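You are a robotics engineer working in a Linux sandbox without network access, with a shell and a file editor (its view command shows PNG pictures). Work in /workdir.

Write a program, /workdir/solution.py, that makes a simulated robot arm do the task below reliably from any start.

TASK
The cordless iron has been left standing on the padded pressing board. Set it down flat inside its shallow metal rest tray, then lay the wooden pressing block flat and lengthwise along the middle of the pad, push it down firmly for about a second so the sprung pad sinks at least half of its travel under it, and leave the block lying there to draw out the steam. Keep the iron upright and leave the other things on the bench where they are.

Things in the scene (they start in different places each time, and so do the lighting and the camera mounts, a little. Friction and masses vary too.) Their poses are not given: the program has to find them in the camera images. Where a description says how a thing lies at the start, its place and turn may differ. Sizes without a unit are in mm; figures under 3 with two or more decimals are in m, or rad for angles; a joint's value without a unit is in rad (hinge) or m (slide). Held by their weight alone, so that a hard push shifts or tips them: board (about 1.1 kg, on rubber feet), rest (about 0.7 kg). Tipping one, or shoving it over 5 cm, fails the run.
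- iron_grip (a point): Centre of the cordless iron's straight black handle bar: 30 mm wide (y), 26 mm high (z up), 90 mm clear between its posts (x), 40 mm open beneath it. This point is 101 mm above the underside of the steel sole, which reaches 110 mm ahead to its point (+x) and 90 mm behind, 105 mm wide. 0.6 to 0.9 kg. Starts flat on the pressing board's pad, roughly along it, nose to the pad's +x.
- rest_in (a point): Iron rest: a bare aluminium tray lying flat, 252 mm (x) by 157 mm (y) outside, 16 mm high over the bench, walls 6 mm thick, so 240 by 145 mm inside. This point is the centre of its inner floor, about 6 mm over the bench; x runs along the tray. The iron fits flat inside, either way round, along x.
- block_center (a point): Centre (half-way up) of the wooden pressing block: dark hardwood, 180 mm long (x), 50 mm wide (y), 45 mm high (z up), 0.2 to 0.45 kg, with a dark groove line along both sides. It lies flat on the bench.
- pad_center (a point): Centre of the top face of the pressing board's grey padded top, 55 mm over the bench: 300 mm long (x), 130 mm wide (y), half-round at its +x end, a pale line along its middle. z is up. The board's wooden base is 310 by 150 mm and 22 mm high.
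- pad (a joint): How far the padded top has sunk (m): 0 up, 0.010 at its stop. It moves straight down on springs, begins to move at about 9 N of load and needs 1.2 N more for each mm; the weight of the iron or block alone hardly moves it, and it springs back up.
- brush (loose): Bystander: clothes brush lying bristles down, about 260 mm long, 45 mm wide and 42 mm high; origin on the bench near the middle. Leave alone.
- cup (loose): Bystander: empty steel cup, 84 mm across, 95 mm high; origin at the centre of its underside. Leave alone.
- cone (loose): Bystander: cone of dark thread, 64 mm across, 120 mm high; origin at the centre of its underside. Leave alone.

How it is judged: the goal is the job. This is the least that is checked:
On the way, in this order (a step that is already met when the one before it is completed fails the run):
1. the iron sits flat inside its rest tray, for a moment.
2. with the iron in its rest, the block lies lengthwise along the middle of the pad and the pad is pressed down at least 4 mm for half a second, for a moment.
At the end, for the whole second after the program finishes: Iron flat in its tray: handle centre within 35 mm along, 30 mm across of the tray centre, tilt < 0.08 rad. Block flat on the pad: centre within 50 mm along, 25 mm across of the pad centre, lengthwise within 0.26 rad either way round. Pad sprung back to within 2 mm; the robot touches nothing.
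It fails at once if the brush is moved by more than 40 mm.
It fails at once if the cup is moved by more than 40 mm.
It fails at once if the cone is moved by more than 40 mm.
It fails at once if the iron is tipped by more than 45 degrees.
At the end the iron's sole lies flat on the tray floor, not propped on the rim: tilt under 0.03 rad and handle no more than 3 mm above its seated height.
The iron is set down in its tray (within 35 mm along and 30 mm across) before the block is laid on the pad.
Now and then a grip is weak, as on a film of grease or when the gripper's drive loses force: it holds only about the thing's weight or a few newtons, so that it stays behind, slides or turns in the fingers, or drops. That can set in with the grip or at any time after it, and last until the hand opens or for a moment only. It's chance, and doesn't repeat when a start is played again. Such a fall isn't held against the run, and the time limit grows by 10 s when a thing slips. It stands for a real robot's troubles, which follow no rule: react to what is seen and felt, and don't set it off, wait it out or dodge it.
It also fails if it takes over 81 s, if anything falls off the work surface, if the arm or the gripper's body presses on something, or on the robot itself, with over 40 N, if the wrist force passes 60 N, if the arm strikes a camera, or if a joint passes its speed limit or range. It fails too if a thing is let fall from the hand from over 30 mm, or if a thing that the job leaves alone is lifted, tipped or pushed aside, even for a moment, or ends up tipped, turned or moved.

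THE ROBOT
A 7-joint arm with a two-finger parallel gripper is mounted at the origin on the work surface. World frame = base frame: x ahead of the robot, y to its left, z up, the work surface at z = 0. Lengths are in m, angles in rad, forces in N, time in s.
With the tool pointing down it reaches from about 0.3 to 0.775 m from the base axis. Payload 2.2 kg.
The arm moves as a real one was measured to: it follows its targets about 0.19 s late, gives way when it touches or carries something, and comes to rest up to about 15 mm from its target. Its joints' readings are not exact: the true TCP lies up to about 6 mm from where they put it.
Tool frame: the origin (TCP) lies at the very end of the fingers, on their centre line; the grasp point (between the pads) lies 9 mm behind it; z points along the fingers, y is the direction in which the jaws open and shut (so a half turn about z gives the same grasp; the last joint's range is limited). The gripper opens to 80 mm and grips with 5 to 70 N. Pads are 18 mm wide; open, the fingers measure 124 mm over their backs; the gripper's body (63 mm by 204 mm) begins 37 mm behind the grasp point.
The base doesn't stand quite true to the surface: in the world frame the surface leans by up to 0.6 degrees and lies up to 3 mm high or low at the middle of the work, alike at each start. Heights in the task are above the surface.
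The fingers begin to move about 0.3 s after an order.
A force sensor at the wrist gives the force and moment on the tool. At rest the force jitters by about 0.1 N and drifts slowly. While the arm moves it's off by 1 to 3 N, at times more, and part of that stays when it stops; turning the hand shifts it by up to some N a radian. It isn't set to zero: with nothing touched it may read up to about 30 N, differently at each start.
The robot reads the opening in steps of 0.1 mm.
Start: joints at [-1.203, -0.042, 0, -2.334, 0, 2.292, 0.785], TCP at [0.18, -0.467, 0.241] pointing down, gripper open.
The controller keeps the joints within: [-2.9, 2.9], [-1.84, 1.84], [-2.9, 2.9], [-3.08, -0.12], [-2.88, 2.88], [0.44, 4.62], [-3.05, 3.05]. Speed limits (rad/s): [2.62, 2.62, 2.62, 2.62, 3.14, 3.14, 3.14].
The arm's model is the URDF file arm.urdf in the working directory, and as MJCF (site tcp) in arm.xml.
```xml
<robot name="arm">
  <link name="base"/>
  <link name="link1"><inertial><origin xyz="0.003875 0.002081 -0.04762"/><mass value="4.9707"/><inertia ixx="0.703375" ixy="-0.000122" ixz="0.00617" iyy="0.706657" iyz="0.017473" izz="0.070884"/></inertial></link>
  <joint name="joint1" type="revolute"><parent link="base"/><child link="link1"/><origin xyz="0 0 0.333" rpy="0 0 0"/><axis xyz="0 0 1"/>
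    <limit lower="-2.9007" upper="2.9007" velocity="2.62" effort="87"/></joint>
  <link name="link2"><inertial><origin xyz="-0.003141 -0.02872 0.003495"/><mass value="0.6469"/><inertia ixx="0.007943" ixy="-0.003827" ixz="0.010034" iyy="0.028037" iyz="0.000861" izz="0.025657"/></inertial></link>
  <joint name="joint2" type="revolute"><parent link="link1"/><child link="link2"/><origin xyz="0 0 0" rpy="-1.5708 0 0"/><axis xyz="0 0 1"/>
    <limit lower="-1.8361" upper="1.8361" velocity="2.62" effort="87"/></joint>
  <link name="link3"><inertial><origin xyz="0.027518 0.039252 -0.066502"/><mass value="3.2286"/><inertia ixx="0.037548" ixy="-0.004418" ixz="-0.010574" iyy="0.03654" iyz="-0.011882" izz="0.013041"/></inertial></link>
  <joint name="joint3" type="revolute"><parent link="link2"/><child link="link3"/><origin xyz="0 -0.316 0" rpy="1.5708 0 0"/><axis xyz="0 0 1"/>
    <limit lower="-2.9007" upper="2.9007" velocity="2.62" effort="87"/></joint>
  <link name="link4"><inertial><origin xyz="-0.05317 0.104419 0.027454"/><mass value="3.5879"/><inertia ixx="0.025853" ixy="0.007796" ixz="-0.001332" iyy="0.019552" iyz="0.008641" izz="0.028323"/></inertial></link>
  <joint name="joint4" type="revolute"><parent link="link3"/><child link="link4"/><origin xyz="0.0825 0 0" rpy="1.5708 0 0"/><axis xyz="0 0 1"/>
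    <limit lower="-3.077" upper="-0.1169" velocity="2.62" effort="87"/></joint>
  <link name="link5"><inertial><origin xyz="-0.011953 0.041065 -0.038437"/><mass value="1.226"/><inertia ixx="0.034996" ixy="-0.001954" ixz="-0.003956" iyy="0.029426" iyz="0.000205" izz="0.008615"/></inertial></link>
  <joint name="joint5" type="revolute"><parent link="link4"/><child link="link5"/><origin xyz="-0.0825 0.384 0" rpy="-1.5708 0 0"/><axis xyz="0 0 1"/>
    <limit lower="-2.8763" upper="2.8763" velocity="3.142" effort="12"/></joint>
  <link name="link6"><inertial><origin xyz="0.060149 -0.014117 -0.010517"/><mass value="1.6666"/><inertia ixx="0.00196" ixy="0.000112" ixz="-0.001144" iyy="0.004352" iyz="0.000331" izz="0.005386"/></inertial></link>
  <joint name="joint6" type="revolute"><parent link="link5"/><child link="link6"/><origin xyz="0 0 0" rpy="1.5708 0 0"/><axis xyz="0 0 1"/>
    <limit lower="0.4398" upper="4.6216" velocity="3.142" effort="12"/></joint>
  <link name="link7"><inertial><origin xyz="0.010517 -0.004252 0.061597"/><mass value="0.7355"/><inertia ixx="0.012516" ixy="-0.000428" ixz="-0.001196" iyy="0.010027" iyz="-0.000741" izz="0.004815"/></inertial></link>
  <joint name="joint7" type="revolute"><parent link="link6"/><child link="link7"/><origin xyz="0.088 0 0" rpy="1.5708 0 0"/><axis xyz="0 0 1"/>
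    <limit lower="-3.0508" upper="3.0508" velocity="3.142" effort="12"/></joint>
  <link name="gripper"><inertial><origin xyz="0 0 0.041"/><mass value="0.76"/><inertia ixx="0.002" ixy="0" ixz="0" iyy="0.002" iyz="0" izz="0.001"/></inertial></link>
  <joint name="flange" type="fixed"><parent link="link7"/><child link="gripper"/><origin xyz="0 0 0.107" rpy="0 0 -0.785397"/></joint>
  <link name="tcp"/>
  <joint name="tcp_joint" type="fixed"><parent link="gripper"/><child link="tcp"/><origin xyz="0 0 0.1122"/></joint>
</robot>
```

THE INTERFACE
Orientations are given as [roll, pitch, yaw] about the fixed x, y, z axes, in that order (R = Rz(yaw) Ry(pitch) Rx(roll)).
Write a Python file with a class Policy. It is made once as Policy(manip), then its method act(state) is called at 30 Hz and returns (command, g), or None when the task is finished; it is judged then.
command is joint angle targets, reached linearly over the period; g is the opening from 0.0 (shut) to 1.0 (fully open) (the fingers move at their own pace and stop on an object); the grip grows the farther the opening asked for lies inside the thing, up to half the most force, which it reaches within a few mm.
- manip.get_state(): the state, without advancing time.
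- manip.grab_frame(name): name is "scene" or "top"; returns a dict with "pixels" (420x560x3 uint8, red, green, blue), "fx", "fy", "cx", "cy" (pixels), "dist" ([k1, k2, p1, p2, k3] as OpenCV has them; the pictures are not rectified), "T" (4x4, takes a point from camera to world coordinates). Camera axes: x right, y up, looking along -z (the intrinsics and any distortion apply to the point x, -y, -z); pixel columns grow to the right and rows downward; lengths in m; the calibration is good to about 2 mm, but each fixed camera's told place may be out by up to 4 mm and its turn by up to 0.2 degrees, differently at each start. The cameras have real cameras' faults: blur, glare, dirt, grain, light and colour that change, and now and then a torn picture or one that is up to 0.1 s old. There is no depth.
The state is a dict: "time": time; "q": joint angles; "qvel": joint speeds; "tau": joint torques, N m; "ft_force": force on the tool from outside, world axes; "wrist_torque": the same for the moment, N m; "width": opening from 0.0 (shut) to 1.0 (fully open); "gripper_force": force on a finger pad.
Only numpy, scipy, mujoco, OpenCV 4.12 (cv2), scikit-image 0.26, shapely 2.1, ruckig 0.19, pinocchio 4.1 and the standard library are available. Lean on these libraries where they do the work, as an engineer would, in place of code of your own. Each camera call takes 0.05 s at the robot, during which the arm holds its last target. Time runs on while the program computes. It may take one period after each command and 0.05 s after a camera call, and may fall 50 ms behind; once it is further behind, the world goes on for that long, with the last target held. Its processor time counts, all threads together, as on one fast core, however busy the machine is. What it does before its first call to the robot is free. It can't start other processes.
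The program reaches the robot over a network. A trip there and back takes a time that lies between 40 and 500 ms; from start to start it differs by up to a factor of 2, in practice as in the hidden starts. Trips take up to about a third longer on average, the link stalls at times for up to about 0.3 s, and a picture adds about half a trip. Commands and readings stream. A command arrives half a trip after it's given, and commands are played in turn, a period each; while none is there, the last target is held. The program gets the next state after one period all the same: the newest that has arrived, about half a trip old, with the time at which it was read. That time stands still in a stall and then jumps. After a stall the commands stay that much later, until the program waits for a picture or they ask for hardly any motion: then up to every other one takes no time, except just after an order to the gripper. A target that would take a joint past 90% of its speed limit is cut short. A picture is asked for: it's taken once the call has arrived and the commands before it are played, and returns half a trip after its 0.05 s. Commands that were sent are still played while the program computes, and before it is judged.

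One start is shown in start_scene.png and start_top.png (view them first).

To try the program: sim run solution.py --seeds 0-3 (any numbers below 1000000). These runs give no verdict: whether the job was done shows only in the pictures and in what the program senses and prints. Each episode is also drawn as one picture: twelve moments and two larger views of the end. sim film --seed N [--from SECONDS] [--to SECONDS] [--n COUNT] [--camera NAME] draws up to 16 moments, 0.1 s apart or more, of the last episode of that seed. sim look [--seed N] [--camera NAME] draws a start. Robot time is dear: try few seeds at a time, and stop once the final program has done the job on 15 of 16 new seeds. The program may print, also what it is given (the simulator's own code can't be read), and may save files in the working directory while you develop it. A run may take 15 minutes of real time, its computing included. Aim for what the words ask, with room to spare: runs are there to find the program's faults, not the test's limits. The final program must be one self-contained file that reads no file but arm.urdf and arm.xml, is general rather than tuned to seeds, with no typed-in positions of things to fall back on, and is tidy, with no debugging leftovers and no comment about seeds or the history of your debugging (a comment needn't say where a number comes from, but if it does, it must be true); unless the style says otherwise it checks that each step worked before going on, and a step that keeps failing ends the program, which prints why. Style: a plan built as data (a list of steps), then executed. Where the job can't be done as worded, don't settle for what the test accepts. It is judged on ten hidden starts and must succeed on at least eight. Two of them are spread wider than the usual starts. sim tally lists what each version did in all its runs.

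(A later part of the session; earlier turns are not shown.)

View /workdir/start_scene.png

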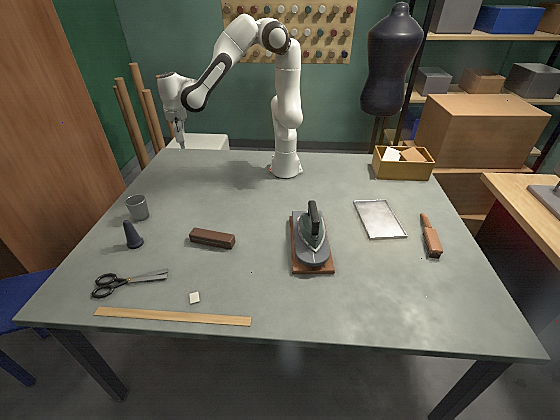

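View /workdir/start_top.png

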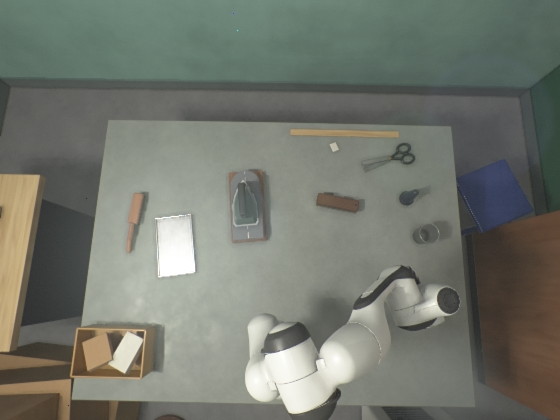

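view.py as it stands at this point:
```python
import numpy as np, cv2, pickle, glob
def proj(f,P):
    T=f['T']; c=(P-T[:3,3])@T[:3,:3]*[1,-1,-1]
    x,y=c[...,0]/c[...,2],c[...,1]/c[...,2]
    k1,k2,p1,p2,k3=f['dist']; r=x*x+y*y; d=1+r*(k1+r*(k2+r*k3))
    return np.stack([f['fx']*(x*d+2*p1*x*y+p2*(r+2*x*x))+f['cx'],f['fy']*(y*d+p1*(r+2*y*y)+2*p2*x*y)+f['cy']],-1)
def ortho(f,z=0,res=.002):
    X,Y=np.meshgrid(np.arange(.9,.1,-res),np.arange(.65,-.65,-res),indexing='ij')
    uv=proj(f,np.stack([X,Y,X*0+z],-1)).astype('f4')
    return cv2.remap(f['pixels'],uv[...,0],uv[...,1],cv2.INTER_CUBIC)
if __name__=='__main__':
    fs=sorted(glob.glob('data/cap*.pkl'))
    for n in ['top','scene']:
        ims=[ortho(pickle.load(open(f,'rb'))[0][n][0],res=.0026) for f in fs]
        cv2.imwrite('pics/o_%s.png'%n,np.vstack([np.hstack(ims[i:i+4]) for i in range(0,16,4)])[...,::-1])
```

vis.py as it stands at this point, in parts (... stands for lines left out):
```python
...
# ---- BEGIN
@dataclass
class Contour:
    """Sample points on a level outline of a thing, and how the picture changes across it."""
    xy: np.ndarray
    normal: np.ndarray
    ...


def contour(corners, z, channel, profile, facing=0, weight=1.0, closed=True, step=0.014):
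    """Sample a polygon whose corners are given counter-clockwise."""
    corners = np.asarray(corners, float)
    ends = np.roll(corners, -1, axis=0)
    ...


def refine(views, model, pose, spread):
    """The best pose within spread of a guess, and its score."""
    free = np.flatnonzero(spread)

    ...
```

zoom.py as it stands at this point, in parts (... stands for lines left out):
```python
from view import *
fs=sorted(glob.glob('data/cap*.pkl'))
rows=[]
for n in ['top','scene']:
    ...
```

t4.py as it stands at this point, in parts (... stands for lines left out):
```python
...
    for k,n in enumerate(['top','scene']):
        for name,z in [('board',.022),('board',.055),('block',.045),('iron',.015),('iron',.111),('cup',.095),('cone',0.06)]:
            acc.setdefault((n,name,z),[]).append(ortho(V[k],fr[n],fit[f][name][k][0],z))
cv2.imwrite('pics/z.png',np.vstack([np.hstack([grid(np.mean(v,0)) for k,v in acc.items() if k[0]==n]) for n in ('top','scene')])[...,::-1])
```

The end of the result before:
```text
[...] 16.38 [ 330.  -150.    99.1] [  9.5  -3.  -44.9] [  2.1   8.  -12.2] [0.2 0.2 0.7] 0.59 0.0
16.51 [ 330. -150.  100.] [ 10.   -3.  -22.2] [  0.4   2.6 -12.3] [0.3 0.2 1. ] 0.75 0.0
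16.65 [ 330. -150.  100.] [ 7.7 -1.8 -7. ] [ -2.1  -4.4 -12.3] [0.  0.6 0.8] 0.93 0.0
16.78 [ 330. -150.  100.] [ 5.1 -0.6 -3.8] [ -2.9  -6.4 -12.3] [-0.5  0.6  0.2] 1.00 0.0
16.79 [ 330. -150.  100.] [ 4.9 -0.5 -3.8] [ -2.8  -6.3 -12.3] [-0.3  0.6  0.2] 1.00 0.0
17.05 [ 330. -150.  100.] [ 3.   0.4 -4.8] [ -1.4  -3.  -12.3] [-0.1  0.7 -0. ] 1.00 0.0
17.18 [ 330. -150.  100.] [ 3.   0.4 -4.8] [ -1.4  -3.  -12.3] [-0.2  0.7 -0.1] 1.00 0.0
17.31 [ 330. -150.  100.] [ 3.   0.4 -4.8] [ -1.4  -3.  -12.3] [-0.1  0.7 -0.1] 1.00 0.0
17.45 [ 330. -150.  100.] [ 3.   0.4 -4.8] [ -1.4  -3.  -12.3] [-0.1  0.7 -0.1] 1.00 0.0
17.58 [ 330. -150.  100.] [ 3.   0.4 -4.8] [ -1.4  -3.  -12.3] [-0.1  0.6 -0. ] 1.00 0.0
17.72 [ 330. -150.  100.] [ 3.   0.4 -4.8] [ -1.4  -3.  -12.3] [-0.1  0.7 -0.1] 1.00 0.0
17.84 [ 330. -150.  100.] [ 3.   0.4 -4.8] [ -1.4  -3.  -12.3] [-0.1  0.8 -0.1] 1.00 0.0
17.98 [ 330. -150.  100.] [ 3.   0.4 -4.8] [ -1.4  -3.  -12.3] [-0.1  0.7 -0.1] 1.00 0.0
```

```bash
cd /workdir; cat > solution.py <<'E'
"""Rest the iron in its tray, lay the pressing block on the pad, and press it.

Things are located by matching wire-frame models to both camera pictures. The job is the
list of stages in PLAN: each has a goal and the steps that reach it. The executor always works
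on the first stage whose goal is unmet; after a failed step it backs off, looks again and retries.

A pose is (x, y, z, roll, pitch, yaw) in the world frame. Lengths are in m, forces in N.
"""
from collections import Counter, deque
from dataclasses import dataclass
from itertools import product
from typing import Callable

import cv2
import mujoco
import numpy as np
import shapely
from scipy.optimize import differential_evolution
from scipy.spatial.transform import Rotation

cv2.setNumThreads(1)

RATE = 30
MAX_ATTEMPTS = 4
WORKSPACE = (0.22, -0.60, 0.80, 0.60)    # x and y bounds searched for the things to be handled
BENCH = (0.22, -0.72, 0.80, 0.72)        # the same for bystanders
PAD_HEIGHT = 0.055
TRAY_FLOOR = 0.006
TRAVEL_HEIGHT = 0.22                     # fingertips clear the iron standing on the pad
CARRY_CLEARANCE = 0.03
FULL_OPENING = 0.08
BODY_ABOVE_TIPS = 0.046
HAND_CLEARANCE = 0.018                   # wanted between the gripper's body and a tall thing
PRESS_FORCE = 24.0                       # the pad meets its stop at 21 N
PRESS_SECONDS = 1.1


class StepFailed(Exception):
    """A step did not do what it was meant to."""


# ---------------------------------------------------------------- geometry

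def level_pose(xy, z, yaw):
    return np.array([xy[0], xy[1], z, 0, 0, yaw])


def orientation(pose):
    return Rotation.from_euler("xyz", pose[..., 3:])


def heading(yaw):
    return np.array([np.cos(yaw), np.sin(yaw)])


def turn2d(yaw):
    return np.array([heading(yaw), heading(yaw + np.pi / 2)]).T


def wrap(angle, period=2 * np.pi):
    return (angle + period / 2) % period - period / 2


def rectangle(length, width):
    return np.array([[1, -1], [1, 1], [-1, 1], [-1, -1]]) * [length / 2, width / 2]


def arc(radius, span, count):
    return radius * heading(np.linspace(-span / 2, span / 2, count)).T


def circle(radius):
    return arc(radius, 2 * np.pi, 17)[:-1]


def footprint(corners, pose):
    return shapely.Polygon(corners @ turn2d(pose[5]).T + pose[:2])


def swept(corners, start, end):
    return shapely.union_all([footprint(corners, pose) for pose in np.linspace(start, end, 12)])


# ---------------------------------------------------------------- models of the things

@dataclass
class Contour:
    """Sample points on a level outline of a thing, and how the picture changes across it."""
    xy: np.ndarray
    normal: np.ndarray
    z: float
    channel: str    # "light" or "wood"
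    profile: str    # "in"/"out": higher inside/outside; "edge": either; "line": a bright line
    facing: int     # used only where the wall faces the camera (+1), faces away (-1), or always (0)
    weight: float   # negative for an outline that must not be there


def contour(corners, z, channel, profile, facing=0, weight=1.0, closed=True):
    """Sample a polygon whose corners are given counter-clockwise."""
    corners = np.asarray(corners, float)
    sides = list(zip(corners, np.roll(corners, -1, axis=0)))
    xy, normal = [], []
    for a, b in sides if closed else sides[:-1]:
        length = np.linalg.norm(b - a)
        count = max(1, round(length / 0.014))
        xy += [a + (b - a) * (i + 0.5) / count for i in range(count)]
        normal += [np.array([b[1] - a[1], a[0] - b[0]]) / length] * count
    return Contour(np.array(xy), np.array(normal), z, channel, profile, facing, weight)


def silhouette(corners, bottom, top, channel, profile):
    return [contour(corners, bottom, channel, profile, facing=1), contour(corners, top, channel, profile, facing=-1)]


@dataclass
class Shape:
    """A thing's looks and bulk, relative to its origin."""
    contours: list
    outline: np.ndarray
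    top: float
    base: float = 0.0    # height of the origin over the underside


@dataclass
class Grip:
    """How a thing is held."""
    width: float
    depth: float         # fingertips below the thing's origin
    min_weight: float    # least pull that shows it hanging in the hand; 0 if too light to tell
    seat_force: float    # change of force that shows it standing on something


PAD_OUTLINE = np.vstack([arc(0.065, np.pi, 11) + [0.085, 0], [[-0.15, 0.065], [-0.15, -0.065]]])
SKIRT_LEFT = np.array([[0.106, 0], [0.08, 0.018], [0.06, 0.030], [0.04, 0.039], [0.02, 0.045], [0, 0.049],
                       [-0.03, 0.050], [-0.074, 0.048], [-0.085, 0.040]])
SKIRT = np.vstack([SKIRT_LEFT, SKIRT_LEFT[:0:-1] * [1, -1]])
SOLE = SKIRT * 1.05
BLOCK_OUTLINE = rectangle(0.18, 0.05)
BRUSH_HANDLE = rectangle(0.06, 0.022) + [0.125, 0]
TRAY_INSIDE = rectangle(0.24, 0.145)
HAND_BODY = rectangle(0.063, 0.204)
OPEN_FINGERS = rectangle(0.02, 0.124)

SHAPES = {
    "board": Shape(silhouette(rectangle(0.31, 0.15), 0.008, 0.022, "wood", "in")
                   + [contour(PAD_OUTLINE, PAD_HEIGHT, "wood", "out", facing=-1, weight=0.5),
                      contour([[-0.14, 0], [0.14, 0]], PAD_HEIGHT, "light", "line", weight=1.5, closed=False)],
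                   rectangle(0.31, 0.15), PAD_HEIGHT),
    "tray": Shape([contour(rectangle(0.246, 0.151), 0.016, "light", "line"),
                   contour(rectangle(0.252, 0.157), 0.016, "light", "edge", weight=0.7)],
                  rectangle(0.252, 0.157), 0.016),
    "block": Shape(silhouette(BLOCK_OUTLINE, -0.0225, 0.0225, "wood", "in")
                   + silhouette(BLOCK_OUTLINE, -0.0225, 0.0225, "light", "out")
                   + [contour(end * BRUSH_HANDLE, 0.01, "wood", "in", weight=-1.0) for end in (1, -1)],
                   BLOCK_OUTLINE, 0.0225, base=0.0225),
    "iron": Shape([contour(SKIRT, -0.09, "light", "line"), contour(rectangle(0.132, 0.03), 0.01, "light", "out")],
                  SOLE, 0.013, base=0.101),
    "cone": Shape([contour(circle(0.032), 0, "light", "out", facing=1), contour(circle(0.019), 0.06, "light", "out"),
                   contour(circle(0.012), 0.12, "light", "out", facing=-1)], circle(0.032), 0.12),
    "cup": Shape([contour(circle(0.041), 0.095, "light", "line"), contour(circle(0.042), 0.095, "light", "edge"),
                  contour(circle(0.038), 0, "light", "out", facing=1)], circle(0.042), 0.095),
}
GRIPS = {"iron": Grip(width=0.03, depth=0.012, min_weight=3.5, seat_force=10.0),
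         "block": Grip(width=0.05, depth=0.002, min_weight=0.0, seat_force=5.5)}


# ---------------------------------------------------------------- vision

CONTRAST = {"light": 0.25, "wood": 0.10}
MIN_SCORE = 0.15
LEVEL_SPREAD = np.array([0.014, 0.014, 0, 0, 0, 0.08])
TILTED_SPREAD = np.array([0.025, 0.025, 0.02, 0.6, 0.35, 0.15])
HALF_TURN = np.arange(-np.pi / 2, np.pi / 2, 0.07)


class View:
    """One camera's calibration with its de-noised lightness and wood-colour images."""

    def __init__(self, frames, shift):
        self.frame = frames[0]
        self.rotation = self.frame["T"][:3, :3] * [1, -1, -1]
        self.centre = self.frame["T"][:3, 3] + shift
        rgb = np.median([frame["pixels"] for frame in frames], axis=0).astype(np.float32)
        rgb = cv2.GaussianBlur(rgb, (0, 0), 0.6) + 15
        self.images = {"light": np.log(rgb.mean(axis=2)),
                       "wood": np.log(rgb[..., 0] / (0.7 * rgb[..., 1] + 0.3 * rgb[..., 2]))}

    def project(self, points):
        """Pixel columns and rows for an array of world points."""
        p = (points - self.centre) @ self.rotation
        x, y = p[..., 0] / p[..., 2], p[..., 1] / p[..., 2]
        f = self.frame
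        k1, k2, p1, p2, k3 = f["dist"]
        r2 = x * x + y * y
        radial = 1 + r2 * (k1 + r2 * (k2 + r2 * k3))
        u = x * radial + 2 * p1 * x * y + p2 * (r2 + 2 * x * x)
        v = y * radial + 2 * p2 * x * y + p1 * (r2 + 2 * y * y)
        return np.float32(f["fx"] * u + f["cx"]), np.float32(f["fy"] * v + f["cy"])

    def sample(self, channel, u, v):
        return cv2.remap(self.images[channel], u, v, cv2.INTER_LINEAR, borderMode=cv2.BORDER_REPLICATE)


def response(c, inner, middle, outer):
    """How well three samples across a contour fit its profile, from -1 to 1."""
    if c.profile == "line":
        change = 2 * middle - inner - outer - 0.5 * np.abs(inner - outer)
    elif c.profile == "edge":
        change = np.abs(inner - outer)
    else:
        change = inner - outer if c.profile == "in" else outer - inner
    return change / (CONTRAST[c.channel] + np.abs(change))


def match(views, shape, poses):
    """The mean contour response of a shape at each of the poses."""
    turn = orientation(poses).as_matrix().transpose(0, 2, 1)
    score = np.zeros(len(poses))
    for c in shape.contours:
        points = c.xy @ turn[:, :2] + c.z * turn[:, 2:] + poses[:, None, :3]
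        normals = c.normal @ turn[:, :2]
        ahead = points + 0.005 * (c.normal[:, ::-1] * [-1, 1]) @ turn[:, :2]
        reach = 1.5 if c.profile == "line" or c.channel == "wood" else 1.0
        for view in views:
            (u, u2), (v, v2) = view.project(np.stack([points, ahead]))
            scale = reach / (np.hypot(u2 - u, v2 - v) + 1e-6)
            du, dv = (v - v2) * scale, (u2 - u) * scale
            value = response(c, *(view.sample(c.channel, u + k * du, v + k * dv) for k in (-1, 0, 1)))
            if c.facing:
                value *= c.facing * np.sum((view.centre - points) * normals, axis=2) > 0
            score += c.weight * value.sum(axis=1)
    total = sum(c.weight * len(c.xy) / (2 if c.facing else 1) for c in shape.contours if c.weight > 0)
    return score / (total * len(views))


def score_volume(view, shape, grid, yaws, margin, cell):
    """Summed contour responses for each yaw and each place on a level grid, less its margin."""
    bins = 16
    rows, cols = np.array(grid.shape[:2]) - 2 * margin
    volume = np.zeros((len(yaws), rows, cols), np.float32)
    to_camera = np.float32(view.centre[:2] - grid[..., :2])
    for c in shape.contours:
        flat = view.sample(c.channel, *view.project(grid + [0, 0, c.z]))
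        maps = []
        for normal in np.float32(heading(np.arange(bins) * 2 * np.pi / bins).T):
            inner, outer = (cv2.warpAffine(flat, np.c_[np.eye(2), k * normal[::-1]], flat.shape[::-1],
                                           borderMode=cv2.BORDER_REPLICATE) for k in (1.3, -1.3))
            value = c.weight * response(c, inner, flat, outer)
            maps.append(value * (c.facing * (to_camera @ normal) > 0) if c.facing else value)
        angles = np.arctan2(c.normal[:, 1], c.normal[:, 0])
        for layer, yaw in zip(volume, yaws):
            cells = np.rint(c.xy @ turn2d(yaw).T / cell).astype(int) + margin
            for (i, j), b in zip(cells, np.rint((angles + yaw) * bins / (2 * np.pi)).astype(int) % bins):
                layer += maps[b][i:i + rows, j:j + cols]
    return volume


def search(views, shape, z, bounds, yaws, count, taken=shapely.Polygon()):
    """The best few distinct level poses at height z, inside bounds and outside the taken area."""
    cell = 0.005
    margin = int(max(np.linalg.norm(c.xy, axis=1).max() for c in shape.contours) / cell) + 2
    xs, ys = (np.arange(bounds[i] - margin * cell, bounds[i + 2] + margin * cell, cell) for i in (0, 1))
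    grid = np.dstack(np.meshgrid(xs, ys, z, indexing="ij"))
    # Each camera may pick its best within one cell, as the two disagree by a few mm.
    scores = sum(np.array([cv2.dilate(layer, None) for layer in score_volume(view, shape, grid, yaws, margin, cell)])
                 for view in views)
    places = grid[margin:-margin, margin:-margin]
    best = np.where(shapely.contains_xy(taken, places[..., 0], places[..., 1]), -np.inf, scores.max(axis=0))
    found = []
    for _ in range(count):
        i, j = np.unravel_index(best.argmax(), best.shape)
        found.append(level_pose(places[i, j], z, yaws[scores[:, i, j].argmax()]))
        best[max(i - 8, 0):i + 9, max(j - 8, 0):j + 9] = -np.inf
    return found


def refine(views, shape, guess, spread):
    """The best pose within spread of a guess, and its score."""
    free = np.flatnonzero(spread)

    def poses(steps):
        return guess + steps.reshape(len(free), -1).T @ np.eye(6)[free]

    result = differential_evolution(lambda steps: -match(views, shape, poses(steps)),
                                    [(-spread[i], spread[i]) for i in free], x0=np.zeros(len(free)), popsize=12,
                                    maxiter=len(free) ** 2 + 4, tol=0.004, seed=0, polish=False, vectorized=True,
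                                    updating="deferred")
    return poses(result.x)[0], -result.fun


def best_of(fits):
    return max(fits, key=lambda fit: fit[1])


def around(xy, reach):
    return (*(xy[:2] - reach), *(xy[:2] + reach))


class Eyes:
    """Both cameras, brought into agreement with each other by the first survey."""

    def __init__(self, manip):
        self.manip = manip
        self.shifts = {"top": np.zeros(3), "scene": np.zeros(3)}
        self.views = []
        self.first_scores = {}

    def capture(self):
        self.views = [View([self.manip.grab_frame(name) for _ in range(3)], shift)
                      for name, shift in self.shifts.items()]

    def fit_each_view(self, name, z, bounds, yaws, taken=shapely.Polygon()):
        """A thing's pose as each camera sees it."""
        shape = SHAPES[name]
        options = []
        for guess in search(self.views, shape, z + shape.base, bounds, yaws, 2, taken):
            poses, scores = zip(*(refine([view], shape, guess, LEVEL_SPREAD) for view in self.views))
            options.append((np.array(poses), np.mean(scores)))
        poses, score = best_of(options)
        if score < MIN_SCORE:
            raise StepFailed(f"the {name} is not to be seen")
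        return poses

    def survey(self):
        """The poses of everything, as it lies at the start."""
        self.capture()
        pairs = {"board": self.fit_each_view("board", 0, WORKSPACE, HALF_TURN)}
        board = pairs["board"][0]
        pairs["iron"] = self.fit_each_view("iron", PAD_HEIGHT, around(board, 0.1), board[5] + np.arange(-.6, .6, .05))
        taken = footprint(SHAPES["board"].outline, board).buffer(0.02)
        for name in ("tray", "block"):
            pairs[name] = self.fit_each_view(name, 0, WORKSPACE, HALF_TURN, taken)
            taken |= footprint(SHAPES[name].outline, pairs[name][0]).buffer(0.02)

        half_gap = np.median([pair[1, :3] - pair[0, :3] for pair in pairs.values()], axis=0) / 2
        for view, shift, sign in zip(self.views, self.shifts.values(), (1, -1)):
            view.centre += sign * half_gap
            shift += sign * half_gap
        poses = {}
        for name, pair in pairs.items():
            poses[name], self.first_scores[name] = refine(self.views, SHAPES[name], pair.mean(axis=0), LEVEL_SPREAD)
        for name in ("cone", "cup"):
            poses[name] = search(self.views, SHAPES[name], 0, BENCH, [0.0], 1, taken)[0]
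            taken |= footprint(SHAPES[name].outline, poses[name]).buffer(0.02)
        return poses

    def relocate(self, name, expected, support):
        """A moved thing's pose: level near where it is expected, or else lying anyhow close by."""
        self.capture()
        shape = SHAPES[name]
        yaws = expected[5] + (np.arange(-1, 1, 0.06) if name == "iron" else HALF_TURN)

        def guesses(height):
            return search(self.views, shape, height + shape.base, around(expected, 0.16), yaws, 1)

        def level_fit(height):
            return refine(self.views, shape, guesses(height)[0], LEVEL_SPREAD)

        good = 0.7 * self.first_scores[name]
        if support is not None:
            pose, score = level_fit(support)
            if score > good:
                return pose
        level = best_of([level_fit(height) for height in (0, TRAY_FLOOR, PAD_HEIGHT)])
        tilted = best_of([refine(self.views, shape, guess, TILTED_SPREAD)
                          for height in np.linspace(0, PAD_HEIGHT, 4) for guess in guesses(height)])
        pose, score = tilted if tilted[1] > 1.15 * level[1] else level
        if score < MIN_SCORE:
            raise StepFailed(f"the {name} is not to be seen")
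        return pose


# ---------------------------------------------------------------- the arm

class Arm:
    """Straight-line tool motion. A tool pose with zero angles points straight down.

    Methods that take time are generators, which yield one command per period.
    """
    DOWN = Rotation.from_euler("x", np.pi)
    LAG_TICKS = 12
    TRIM_GAIN = 2.0
    TRIM_LIMIT = np.array([0.025, 0.025, 0.025, 0.06, 0.06, 0.06])
    STEADY = np.array([0.002, 0.002, 0.002, 0.01, 0.01, 0.01])

    def __init__(self):
        self.model = mujoco.MjModel.from_xml_path("arm.xml")
        self.data = mujoco.MjData(self.model)
        self.forces = deque(maxlen=5)
        self.goals = deque(maxlen=self.LAG_TICKS)
        self.trim = np.zeros(6)
        self.opening = FULL_OPENING
        self.holding = None
        self.state = self.goal = self.joints = self.actual = None

    def sense(self, state):
        self.state = state
        self.forces.append(state["ft_force"])
        position, rotation = self.forward(state["q"])
        self.actual = np.r_[position, (rotation * self.DOWN.inv()).as_euler("xyz")]
        if self.goal is None:
            self.goal, self.joints = self.actual.copy(), np.array(state["q"])
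        self.actual[5] = self.goal[5] + wrap(self.actual[5] - self.goal[5])

    @property
    def force(self):
        return np.median(self.forces, axis=0)

    @property
    def width(self):
        return self.state["width"] * FULL_OPENING

    @staticmethod
    def wrist_angle(xy, yaw):
        """The last joint's angle for a downward tool."""
        return np.pi / 4 + np.arctan2(xy[1], xy[0]) - yaw

    def forward(self, joints):
        self.data.qpos[:] = joints
        mujoco.mj_kinematics(self.model, self.data)
        return self.data.site_xpos[0].copy(), Rotation.from_matrix(self.data.site_xmat[0].reshape(3, 3))

    def inverse(self, pose):
        """Damped least squares from the last targets, with the third joint kept still."""
        joints, wanted = self.joints.copy(), orientation(pose) * self.DOWN
        jacobian = np.zeros((6, 7))
        for _ in range(3):
            position, rotation = self.forward(joints)
            mujoco.mj_comPos(self.model, self.data)
            mujoco.mj_jacSite(self.model, self.data, jacobian[:3], jacobian[3:], 0)
            jacobian[:, 2] = 0
            jacobian[3:] *= 0.3
            error = np.r_[pose[:3] - position, 0.3 * (wanted * rotation.inv()).as_rotvec()]
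            joints += jacobian.T @ np.linalg.solve(jacobian @ jacobian.T + 3e-4 * np.eye(6), error)
            joints = np.clip(joints, self.model.jnt_range[:, 0] + 0.08, self.model.jnt_range[:, 1] - 0.08)
            joints[3] = min(joints[3], -0.6)    # short of the straight elbow
        return self.joints + np.clip(joints - self.joints, -2.0 / RATE, 2.0 / RATE)

    def tick(self, trim=True):
        """Send the goal. Sag and friction are trimmed away along axes whose goal is at rest."""
        if self.holding and self.width < 0.5 * GRIPS[self.holding].width:
            name, self.holding = self.holding, None
            raise StepFailed(f"the {name} slipped out of the fingers")
        self.goals.append(self.goal.copy())
        if trim:
            steady = np.ptp(self.goals, axis=0) < self.STEADY
            self.trim += steady * (self.goal - self.actual) * self.TRIM_GAIN / RATE
            self.trim = np.clip(self.trim, -self.TRIM_LIMIT, self.TRIM_LIMIT)
        self.joints = self.inverse(self.goal + self.trim)
        yield self.joints, self.opening / FULL_OPENING

    def wait(self, seconds, trim=False):
        for _ in range(round(seconds * RATE)):
            yield from self.tick(trim)

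    def move(self, pose, speed=0.3, guard=25.0, trim=True):
        """A minimum-jerk move at a mean speed, given up if the force rises by more than guard."""
        start, before = self.goal.copy(), self.force
        distance, turn = np.linalg.norm(pose[:3] - start[:3]), np.abs(pose[3:] - start[3:]).max()
        seconds = max(distance / speed, 2 * np.sqrt(distance), turn / (3.3 * speed), 0.2)
        for t in np.linspace(0, 1, int(seconds * RATE) + 2)[1:]:
            self.goal = start + (pose - start) * t ** 3 * (10 - 15 * t + 6 * t * t)
            yield from self.tick(trim)
            self.check_free(before, guard)

    def check_free(self, before, guard):
        if np.linalg.norm(self.force - before) > guard:
            self.goal = self.actual.copy()
            raise StepFailed("the hand ran into something")

    def move_to_height(self, z, **options):
        yield from self.move(np.r_[self.goal[:2], z, self.goal[3:]], **options)

    def settle(self, tolerance=0.002, guard=25.0):
        """Wait until the tool has come to rest at the goal."""
        before = self.force
        for tick in range(2 * RATE):
            yield from self.tick()
            self.check_free(before, guard)
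            error = np.abs(self.goal - self.actual)
            if (tick >= 8 and error[:3].max() < tolerance and error[3:].max() < 8 * tolerance
                    and np.abs(self.state["qvel"]).max() < 0.04):
                return
        if np.linalg.norm(error[:3]) > tolerance + 0.008:
            raise StepFailed("the hand does not reach its place")

    def set_opening(self, opening):
        """Move the fingers and wait until they have stopped."""
        self.opening = opening
        widths = deque(maxlen=5)
        before = self.width
        for _ in range(2 * RATE):
            yield from self.tick(trim=False)
            widths.append(self.width)
            stopped = abs(self.width - before) > 0.003 and np.ptp(widths) < 0.0004 and len(widths) == widths.maxlen
            if stopped or abs(self.width - opening) < 0.002:
                return

    def lower_until(self, force, lowest, speed=0.025):
        """Descend until pushed back by force, or to the lowest height. Returns whether it was pushed back."""
        before = self.force[2]
        while self.actual[2] > lowest and self.goal[2] > lowest - 0.025:
            pushed = self.force[2] - before
            if pushed > force:
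                return True
            self.goal[2] -= speed / RATE
            yield from self.tick(trim=pushed < 2.5)
        return False


# ---------------------------------------------------------------- the job

class Job:
    """What is known of the bench, the goals that can be checked on it, and the steps of the plan."""

    def __init__(self, manip):
        self.arm = Arm()
        self.eyes = Eyes(manip)
        self.poses = {}
        self.handled = None    # the thing that may have moved since it was last seen
        self.pressed = False

    # What is known

    def relative(self, name, other):
        """A thing's place along and across another, and its turn against it either way round."""
        pose, frame = self.poses[name], self.poses[other]
        return (*(pose[:2] - frame[:2]) @ turn2d(frame[5]), wrap(pose[5] - frame[5], np.pi))

    def lies_level(self, name, support):
        pose = self.poses[name]
        return abs(pose[2] - SHAPES[name].base - support) < 0.008 and np.abs(pose[3:5]).max() < 0.06

    def obstacles(self, name, above):
        """Footprint and top of each thing but the named one that reaches above a height."""
        return [(footprint(SHAPES[other].outline, pose), pose[2] + SHAPES[other].top)
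                for other, pose in self.poses.items() if other != name and pose[2] + SHAPES[other].top > above]

    def clearance(self, area, name, above):
        return min((area.distance(outline) for outline, _ in self.obstacles(name, above)), default=np.inf)

    def grasp_pose(self, name, along=0.0):
        pose = self.poses[name]
        return np.r_[pose[:3] + orientation(pose).apply([along, 0, -GRIPS[name].depth]), pose[3:]]

    def hand_clearance(self, name, grasp):
        return self.clearance(footprint(HAND_BODY, grasp), name, grasp[2] + BODY_ABOVE_TIPS - 0.008)

    def hand_pose(self, pose, either_way=True):
        """Of the poses that give the same grasp, the one that suits the wrist best."""
        def cost(turns):
            yaw = pose[5] + turns * np.pi
            return abs(yaw - self.arm.goal[5]) + 10 * max(abs(self.arm.wrist_angle(pose, yaw)) - 1.9, 0)

        turns = min(range(-4, 5, 1 if either_way else 2), key=cost)
        return np.r_[pose[:3], pose[3:5] * (-1) ** turns, pose[5] + turns * np.pi]

    # Goals

    def surveyed(self):
        return bool(self.poses)

    def iron_rested(self):
        inside = footprint(TRAY_INSIDE, self.poses["tray"]).buffer(-0.003)
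        return self.lies_level("iron", TRAY_FLOOR) and inside.contains(footprint(SOLE, self.poses["iron"]))

    def block_laid(self):
        along, across, turn = np.abs(self.relative("block", "board"))
        return self.lies_level("block", PAD_HEIGHT) and along < 0.03 and across < 0.016 and turn < 0.13

    def block_accessible(self):
        return self.block_laid() or self.hand_clearance("block", self.grasp_pose("block")) >= HAND_CLEARANCE

    def block_pressed(self):
        return self.pressed

    # Steps

    def survey(self):
        yield from self.arm.tick()
        self.poses = self.eyes.survey()

    def travel(self, pose):
        """Go over the top of everything to above a pose."""
        arm = self.arm
        if arm.goal[2] < TRAVEL_HEIGHT - 0.001:
            yield from arm.move_to_height(TRAVEL_HEIGHT)
        yield from arm.move(np.r_[pose[:2], TRAVEL_HEIGHT, pose[3:]])

    def pick(self, name, along=0.0):
        arm, grip = self.arm, GRIPS[name]
        grasp = self.hand_pose(self.grasp_pose(name, along))
        room = self.clearance(footprint(OPEN_FINGERS, grasp), name, grasp[2] + 0.01)
        arm.opening = FULL_OPENING if room > 0.003 else grip.width + 0.02
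        hover = np.r_[grasp[:3] + orientation(grasp).apply([0, 0, 0.045]), grasp[3:]]
        yield from self.travel(hover)
        yield from arm.move(hover, speed=0.2)
        yield from arm.settle(0.003)
        self.handled, self.pressed = name, False
        yield from arm.move(grasp, speed=0.05, guard=10.0)
        yield from arm.settle(guard=10.0)
        yield from arm.set_opening(0.0)
        if abs(arm.width - grip.width) > 0.008:
            raise StepFailed(f"the fingers closed to {1000 * arm.width:.0f} mm, which is not the {name}")
        if arm.state["gripper_force"] < 15:
            raise StepFailed(f"the grip on the {name} is weak")

    def carry(self, name, onto, support):
        """Lift the gripped thing just clear of what is in its way, and take it to above the middle of another."""
        arm, shape, grip = self.arm, SHAPES[name], GRIPS[name]
        start, place = self.poses[name], self.poses[onto]
        hand = self.hand_pose(place)
        yaw = start[5] + hand[5] - arm.goal[5]
        middle = (shape.outline[:, 0].max() + shape.outline[:, 0].min()) / 2
        end = level_pose(place[:2] - middle * heading(yaw), support + shape.base, yaw)
        path = swept(shape.outline, start, end).buffer(0.015)
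        tops = [top for outline, top in self.obstacles(name, 0) if path.intersects(outline)]
        z = max(tops + [start[2] - shape.base]) + CARRY_CLEARANCE + shape.base - grip.depth

        unloaded = arm.force[2]
        arm.holding = name
        yield from arm.move(level_pose(arm.goal, z, arm.goal[5]), speed=0.12)
        yield from arm.settle(0.008)
        if grip.min_weight and unloaded - arm.force[2] < grip.min_weight:
            arm.holding = None
            raise StepFailed(f"the {name} stayed behind")
        yield from arm.move(level_pose(end, z, hand[5]), speed=0.2)
        self.poses[name] = end

    def set_down(self, name):
        arm, grip = self.arm, GRIPS[name]
        seated = self.poses[name][2] - grip.depth
        yield from arm.move_to_height(seated + CARRY_CLEARANCE, speed=0.12)
        yield from arm.settle(0.003)
        yield from arm.lower_until(grip.seat_force, seated - 0.016)
        if arm.actual[2] > seated + 0.02:
            raise StepFailed(f"the {name} came to rest too high")

    def release(self, name):
        """Open the fingers and draw them up clear of the thing."""
        arm = self.arm
        arm.holding = None
        arm.goal[2] = arm.actual[2]
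        yield from arm.set_opening(min(GRIPS[name].width + 0.024, FULL_OPENING))
        if arm.width < GRIPS[name].width + 0.01:
            raise StepFailed("the fingers did not open")
        above = SHAPES[name].top + GRIPS[name].depth + 0.022
        yield from arm.move_to_height(arm.goal[2] + above, speed=0.1)

    def slide_clear(self, name):
        """Grip a thing off-centre and slide it along the bench until the hand fits over its middle."""
        start, outline = self.poses[name], SHAPES[name].outline
        along = max(np.linspace(-0.07, 0.07, 15),
                    key=lambda a: min(self.hand_clearance(name, self.grasp_pose(name, a)), HAND_CLEARANCE) - abs(a) / 50)
        grasp, central = self.grasp_pose(name, along), self.grasp_pose(name)
        hand_room = min(self.hand_clearance(name, grasp), HAND_CLEARANCE)
        room = min(self.clearance(footprint(outline, start), name, 0), HAND_CLEARANCE)
        shifts = [level_pose(distance * heading(angle), 0, 0)
                  for distance, angle in product(np.arange(0.02, 0.13, 0.02), np.arange(16) * np.pi / 8)]
        shift = next((s for s in shifts if self.hand_clearance(name, central + s) > HAND_CLEARANCE + 0.012
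                      and all(self.hand_clearance(name, grasp + k * s) >= hand_room for k in (0.2, 0.5, 1))
                      and self.clearance(swept(outline, start, start + s), name, 0) >= 0.95 * room), None)
        if shift is None or hand_room < 0.004:
            raise StepFailed(f"there is no room for the hand around the {name}")
        yield from self.pick(name, along)
        yield from self.arm.move(self.arm.goal + shift, speed=0.06, trim=False)
        yield from self.arm.wait(0.4)
        self.poses[name] = start + shift

    def press(self, name):
        """Push on the middle of the thing with shut fingertips, and check that the pad gave way."""
        arm = self.arm
        top = self.poses[name][2] + SHAPES[name].top
        hover = self.hand_pose(level_pose(self.poses[name], top + 0.022, self.poses[name][5]))
        if np.linalg.norm(hover[:2] - arm.goal[:2]) > 0.02:
            yield from self.travel(hover)
        yield from arm.move(hover, speed=0.2)
        yield from arm.settle(0.004)
        yield from arm.set_opening(0.0)
        self.handled = name
        free = arm.force[2]
        if not (yield from arm.lower_until(2.5, top - 0.015)):
            raise StepFailed(f"the {name} is not under the fingers")
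        touched, held = arm.actual[2], 0
        for _ in range(6 * RATE):
            force = arm.force[2] - free
            arm.goal[2] -= np.clip(0.002 * (PRESS_FORCE - force), -0.025, 0.025) / RATE
            yield from arm.tick(trim=False)
            held = held + 1 if force > 0.75 * PRESS_FORCE and touched - arm.actual[2] > 0.0055 else 0
            if held >= PRESS_SECONDS * RATE:
                break
        else:
            raise StepFailed("the pad did not sink under the push")
        print(f"pressed with {force:.0f} N; the pad sank {1000 * (touched - arm.actual[2]):.0f} mm")
        yield from arm.move_to_height(touched + 0.015, speed=0.05, guard=2 * PRESS_FORCE, trim=False)
        self.pressed = True

    def look(self, name, support=None):
        """Swing the arm out of the cameras' way and find the thing again."""
        arm, expected = self.arm, self.poses[name]
        bearing = np.arctan2(expected[1], expected[0])
        bearing -= np.copysign(0.95, bearing)
        yield from self.travel(self.hand_pose(level_pose(0.42 * heading(bearing), 0, bearing)))
        yield from arm.wait(0.2)
        self.poses[name] = self.eyes.relocate(name, expected, support)
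        self.handled = None

    def recover(self):
        """After a failed step: put down what is still held, let go, and see where it now lies."""
        arm, name = self.arm, self.handled
        if name is None:
            return
        self.poses[name][:2] = arm.actual[:2]
        self.poses[name][5] += wrap(arm.actual[5] - self.poses[name][5], np.pi)
        arm.goal = arm.actual.copy()
        if arm.holding:
            yield from arm.move_to_height(arm.goal[2] + 0.02)
            yield from arm.wait(0.5)
            yield from arm.lower_until(GRIPS[name].seat_force, SHAPES[name].base - GRIPS[name].depth - 0.012)
            arm.holding = None
        if arm.opening == 0 and arm.width > 0.005:
            yield from arm.set_opening(min(arm.width + 0.02, FULL_OPENING))
        yield from arm.move_to_height(max(TRAVEL_HEIGHT, arm.goal[2]), speed=0.2, guard=45.0)
        yield from self.look(name)


@dataclass
class Stage:
    title: str
    goal: Callable
    steps: list    # of (step, arguments...)


PLAN = [
    Stage("find the things", Job.surveyed, [
        (Job.survey,)]),
    Stage("rest the iron in its tray", Job.iron_rested, [
        (Job.pick, "iron"),
        (Job.carry, "iron", "tray", TRAY_FLOOR),
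        (Job.set_down, "iron"),
        (Job.release, "iron"),
        (Job.look, "iron", TRAY_FLOOR)]),
    Stage("make room for the hand around the block", Job.block_accessible, [
        (Job.slide_clear, "block"),
        (Job.release, "block"),
        (Job.look, "block", 0.0)]),
    Stage("lay the block on the pad", Job.block_laid, [
        (Job.pick, "block"),
        (Job.carry, "block", "board", PAD_HEIGHT),
        (Job.set_down, "block"),
        (Job.release, "block")]),
    Stage("press the block", Job.block_pressed, [
        (Job.press, "block"),
        (Job.look, "block", PAD_HEIGHT)]),
]


class Policy:
    def __init__(self, manip):
        self.job = Job(manip)
        self.commands = self.execute(PLAN)

    def act(self, state):
        self.job.arm.sense(state)
        return next(self.commands, None)

    def report(self, text):
        print(f"{self.job.arm.state['time']:5.1f} s  {text}")

    def execute(self, plan):
        """Work on the first stage whose goal is unmet, until none is left or one keeps failing."""
        attempts, trouble = Counter(), None
        while True:
            stage = next((stage for stage in plan if not stage.goal(self.job)), None)
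            if stage is None and trouble is None:
                self.report("done")
                return
            stage = stage or plan[-1]
            attempts[stage.title] += 1
            if attempts[stage.title] > MAX_ATTEMPTS:
                self.report(f"giving up, cannot {stage.title}: {trouble or 'its steps do not reach the goal'}")
                return
            trouble = None
            self.report(stage.title)
            try:
                for step, *arguments in stage.steps:
                    yield from step(self.job, *arguments)
            except StepFailed as failure:
                self.report(f"failed: {failure}")
                if not (yield from self.recover()):
                    return
                trouble = failure if not stage.goal(self.job) else None

    def recover(self):
        """Get back to a known state. Returns whether that worked."""
        for _ in range(MAX_ATTEMPTS):
            try:
                yield from self.job.recover()
                return True
            except StepFailed as failure:
                self.report(f"failed while recovering: {failure}")
        self.report("giving up, cannot recover")
        return False
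E
cat > t5.py <<'E'
import solution as S, glob, pickle, time, numpy as np, cv2, sys
from view import ortho
np.set_printoptions(suppress=True,precision=3,linewidth=200)
class M:
    def __init__(s,fr): s.fr=fr; s.i=0
    def grab_frame(s,n): s.i+=1; return s.fr[n][s.i%3]
def draw(fr,poses,view,res=.003):
    im=fr['pixels'].copy(); im=cv2.resize(im,None,fx=2,fy=2,interpolation=cv2.INTER_CUBIC)
    for n,p in poses.items():
        for c in S.SHAPES[n].contours:
            if c.weight<0: continue
            P=S.orientation(p).apply(np.c_[c.xy,np.full(len(c.xy),c.z)])+p[:3]
            for u,v in zip(*view.project(P)): im[int(2*v+1),int(2*u+1)]=(255,0,0)
    return im
if __name__=='__main__':
  ims=[]
  old=S.best_of
  for f in sorted(glob.glob(sys.argv[1] if len(sys.argv)>1 else 'data/cap*.pkl')):
    fr=pickle.load(open(f,'rb'))[0]
    sc=[]
    def bo(o): sc.append([round(float(a[1]),2) for a in o]); return old(o)
    S.best_of=bo
    e=S.Eyes(M(fr)); t=time.process_time(); p=e.survey()
    print(f[5:10],'%.1fs'%(time.process_time()-t),e.shifts['top'][:2]*1e3,{k:round(float(v),2) for k,v in e.first_scores.items()},sc,p['cone'][:2],p['cup'][:2])
    ims.append(draw(fr['top'][0],p,e.views[0])[290:620,200:940])
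  while len(ims)%3: ims.append(ims[0]*0)
  cv2.imwrite('pics/z.png',np.vstack([np.hstack(ims[i:i+3]) for i in range(0,len(ims),3)])[...,::-1])
E
OMP_NUM_THREADS=1 python3 t5.py
```

View /workdir/pics/z.png

```text
cap0_ 3.1s [ 5.319 -3.733] {'board': 0.35, 'iron': 0.39, 'tray': 0.34, 'block': 0.49} [[0.36, 0.24], [0.4, 0.14], [0.38, 0.21], [0.49, 0.33]] [ 0.59  -0.525] [ 0.47 -0.55]
cap10 3.4s [ 4.518 -0.465] {'board': 0.37, 'iron': 0.29, 'tray': 0.27, 'block': 0.52} [[0.37, 0.24], [0.34, 0.13], [0.29, 0.15], [0.52, 0.35]] [ 0.605 -0.54 ] [ 0.505 -0.57 ]
cap11 3.4s [4.368 3.049] {'board': 0.34, 'iron': 0.38, 'tray': 0.21, 'block': 0.61} [[0.35, 0.22], [0.4, 0.11], [0.29, 0.16], [0.61, 0.38]] [ 0.57 -0.57] [ 0.445 -0.565]
cap12 2.9s [ 3.386 -0.879] {'board': 0.3, 'iron': 0.3, 'tray': 0.32, 'block': 0.45} [[0.3, 0.19], [0.35, 0.12], [0.34, 0.25], [0.46, 0.34]] [ 0.565 -0.605] [ 0.4   -0.615]
cap13 2.5s [ 1.254 -0.206] {'board': 0.29, 'iron': 0.32, 'tray': 0.27, 'block': 0.58} [[0.29, 0.21], [0.33, 0.11], [0.3, 0.18], [0.59, 0.39]] [ 0.605 -0.57 ] [ 0.435 -0.54 ]
cap14 2.3s [3.001 0.369] {'board': 0.33, 'iron': 0.41, 'tray': 0.22, 'block': 0.54} [[0.34, 0.23], [0.43, 0.1], [0.21, 0.13], [0.55, 0.34]] [ 0.59  -0.575] [ 0.48  -0.585]
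cap15 2.5s [ 4.577 -0.837] {'board': 0.33, 'iron': 0.39, 'tray': 0.28, 'block': 0.51} [[0.33, 0.22], [0.4, 0.11], [0.32, 0.23], [0.52, 0.36]] [ 0.59 -0.57] [ 0.49  -0.575]
cap1_ 2.4s [-3.93  -0.347] {'board': 0.39, 'iron': 0.4, 'tray': 0.31, 'block': 0.48} [[0.39, 0.26], [0.42, 0.12], [0.32, 0.17], [0.49, 0.4]] [ 0.63 -0.59] [ 0.46  -0.545]
cap2_ 2.4s [2.093 1.247] {'board': 0.37, 'iron': 0.4, 'tray': 0.27, 'block': 0.58} [[0.37, 0.22], [0.4, 0.16], [0.27, 0.18], [0.58, 0.36]] [ 0.545 -0.53 ] [ 0.47 -0.61]
cap3_ 2.3s [-0.746  2.036] {'board': 0.37, 'iron': 0.4, 'tray': 0.36, 'block': 0.57} [[0.38, 0.24], [0.43, 0.12], [0.37, 0.22], [0.58, 0.37]] [ 0.595 -0.575] [ 0.42  -0.535]
cap4_ 2.2s [0.827 1.207] {'board': 0.33, 'iron': 0.37, 'tray': 0.28, 'block': 0.52} [[0.33, 0.2], [0.38, 0.14], [0.3, 0.14], [0.55, 0.35]] [ 0.59 -0.59] [ 0.455 -0.595]
cap5_ 2.2s [ 2.871 -0.55 ] {'board': 0.36, 'iron': 0.39, 'tray': 0.31, 'block': 0.58} [[0.36, 0.27], [0.4, 0.1], [0.31, 0.21], [0.59, 0.37]] [ 0.565 -0.61 ] [ 0.465 -0.555]
cap6_ 2.1s [3.892 1.133] {'board': 0.39, 'iron': 0.46, 'tray': 0.25, 'block': 0.46} [[0.4, 0.28], [0.46, 0.18], [0.27, 0.14], [0.47, 0.28]] [ 0.56 -0.55] [ 0.475 -0.62 ]
cap7_ 2.0s [0.544 1.308] {'board': 0.31, 'iron': 0.44, 'tray': 0.27, 'block': 0.63} [[0.31, 0.18], [0.46, 0.19], [0.28, 0.15], [0.64, 0.34]] [ 0.6   -0.565] [ 0.45 -0.55]
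cap8_ 2.1s [5.494 0.844] {'board': 0.36, 'iron': 0.39, 'tray': 0.28, 'block': 0.67} [[0.36, 0.24], [0.39, 0.15], [0.3, 0.16], [0.67, 0.36]] [ 0.555 -0.59 ] [ 0.44  -0.575]
cap9_ 2.1s [0.693 1.068] {'board': 0.32, 'iron': 0.43, 'tray': 0.2, 'block': 0.63} [[0.32, 0.23], [0.43, 0.19], [0.26, 0.15], [0.67, 0.44]] [ 0.6  -0.56] [ 0.425 -0.57 ]
```

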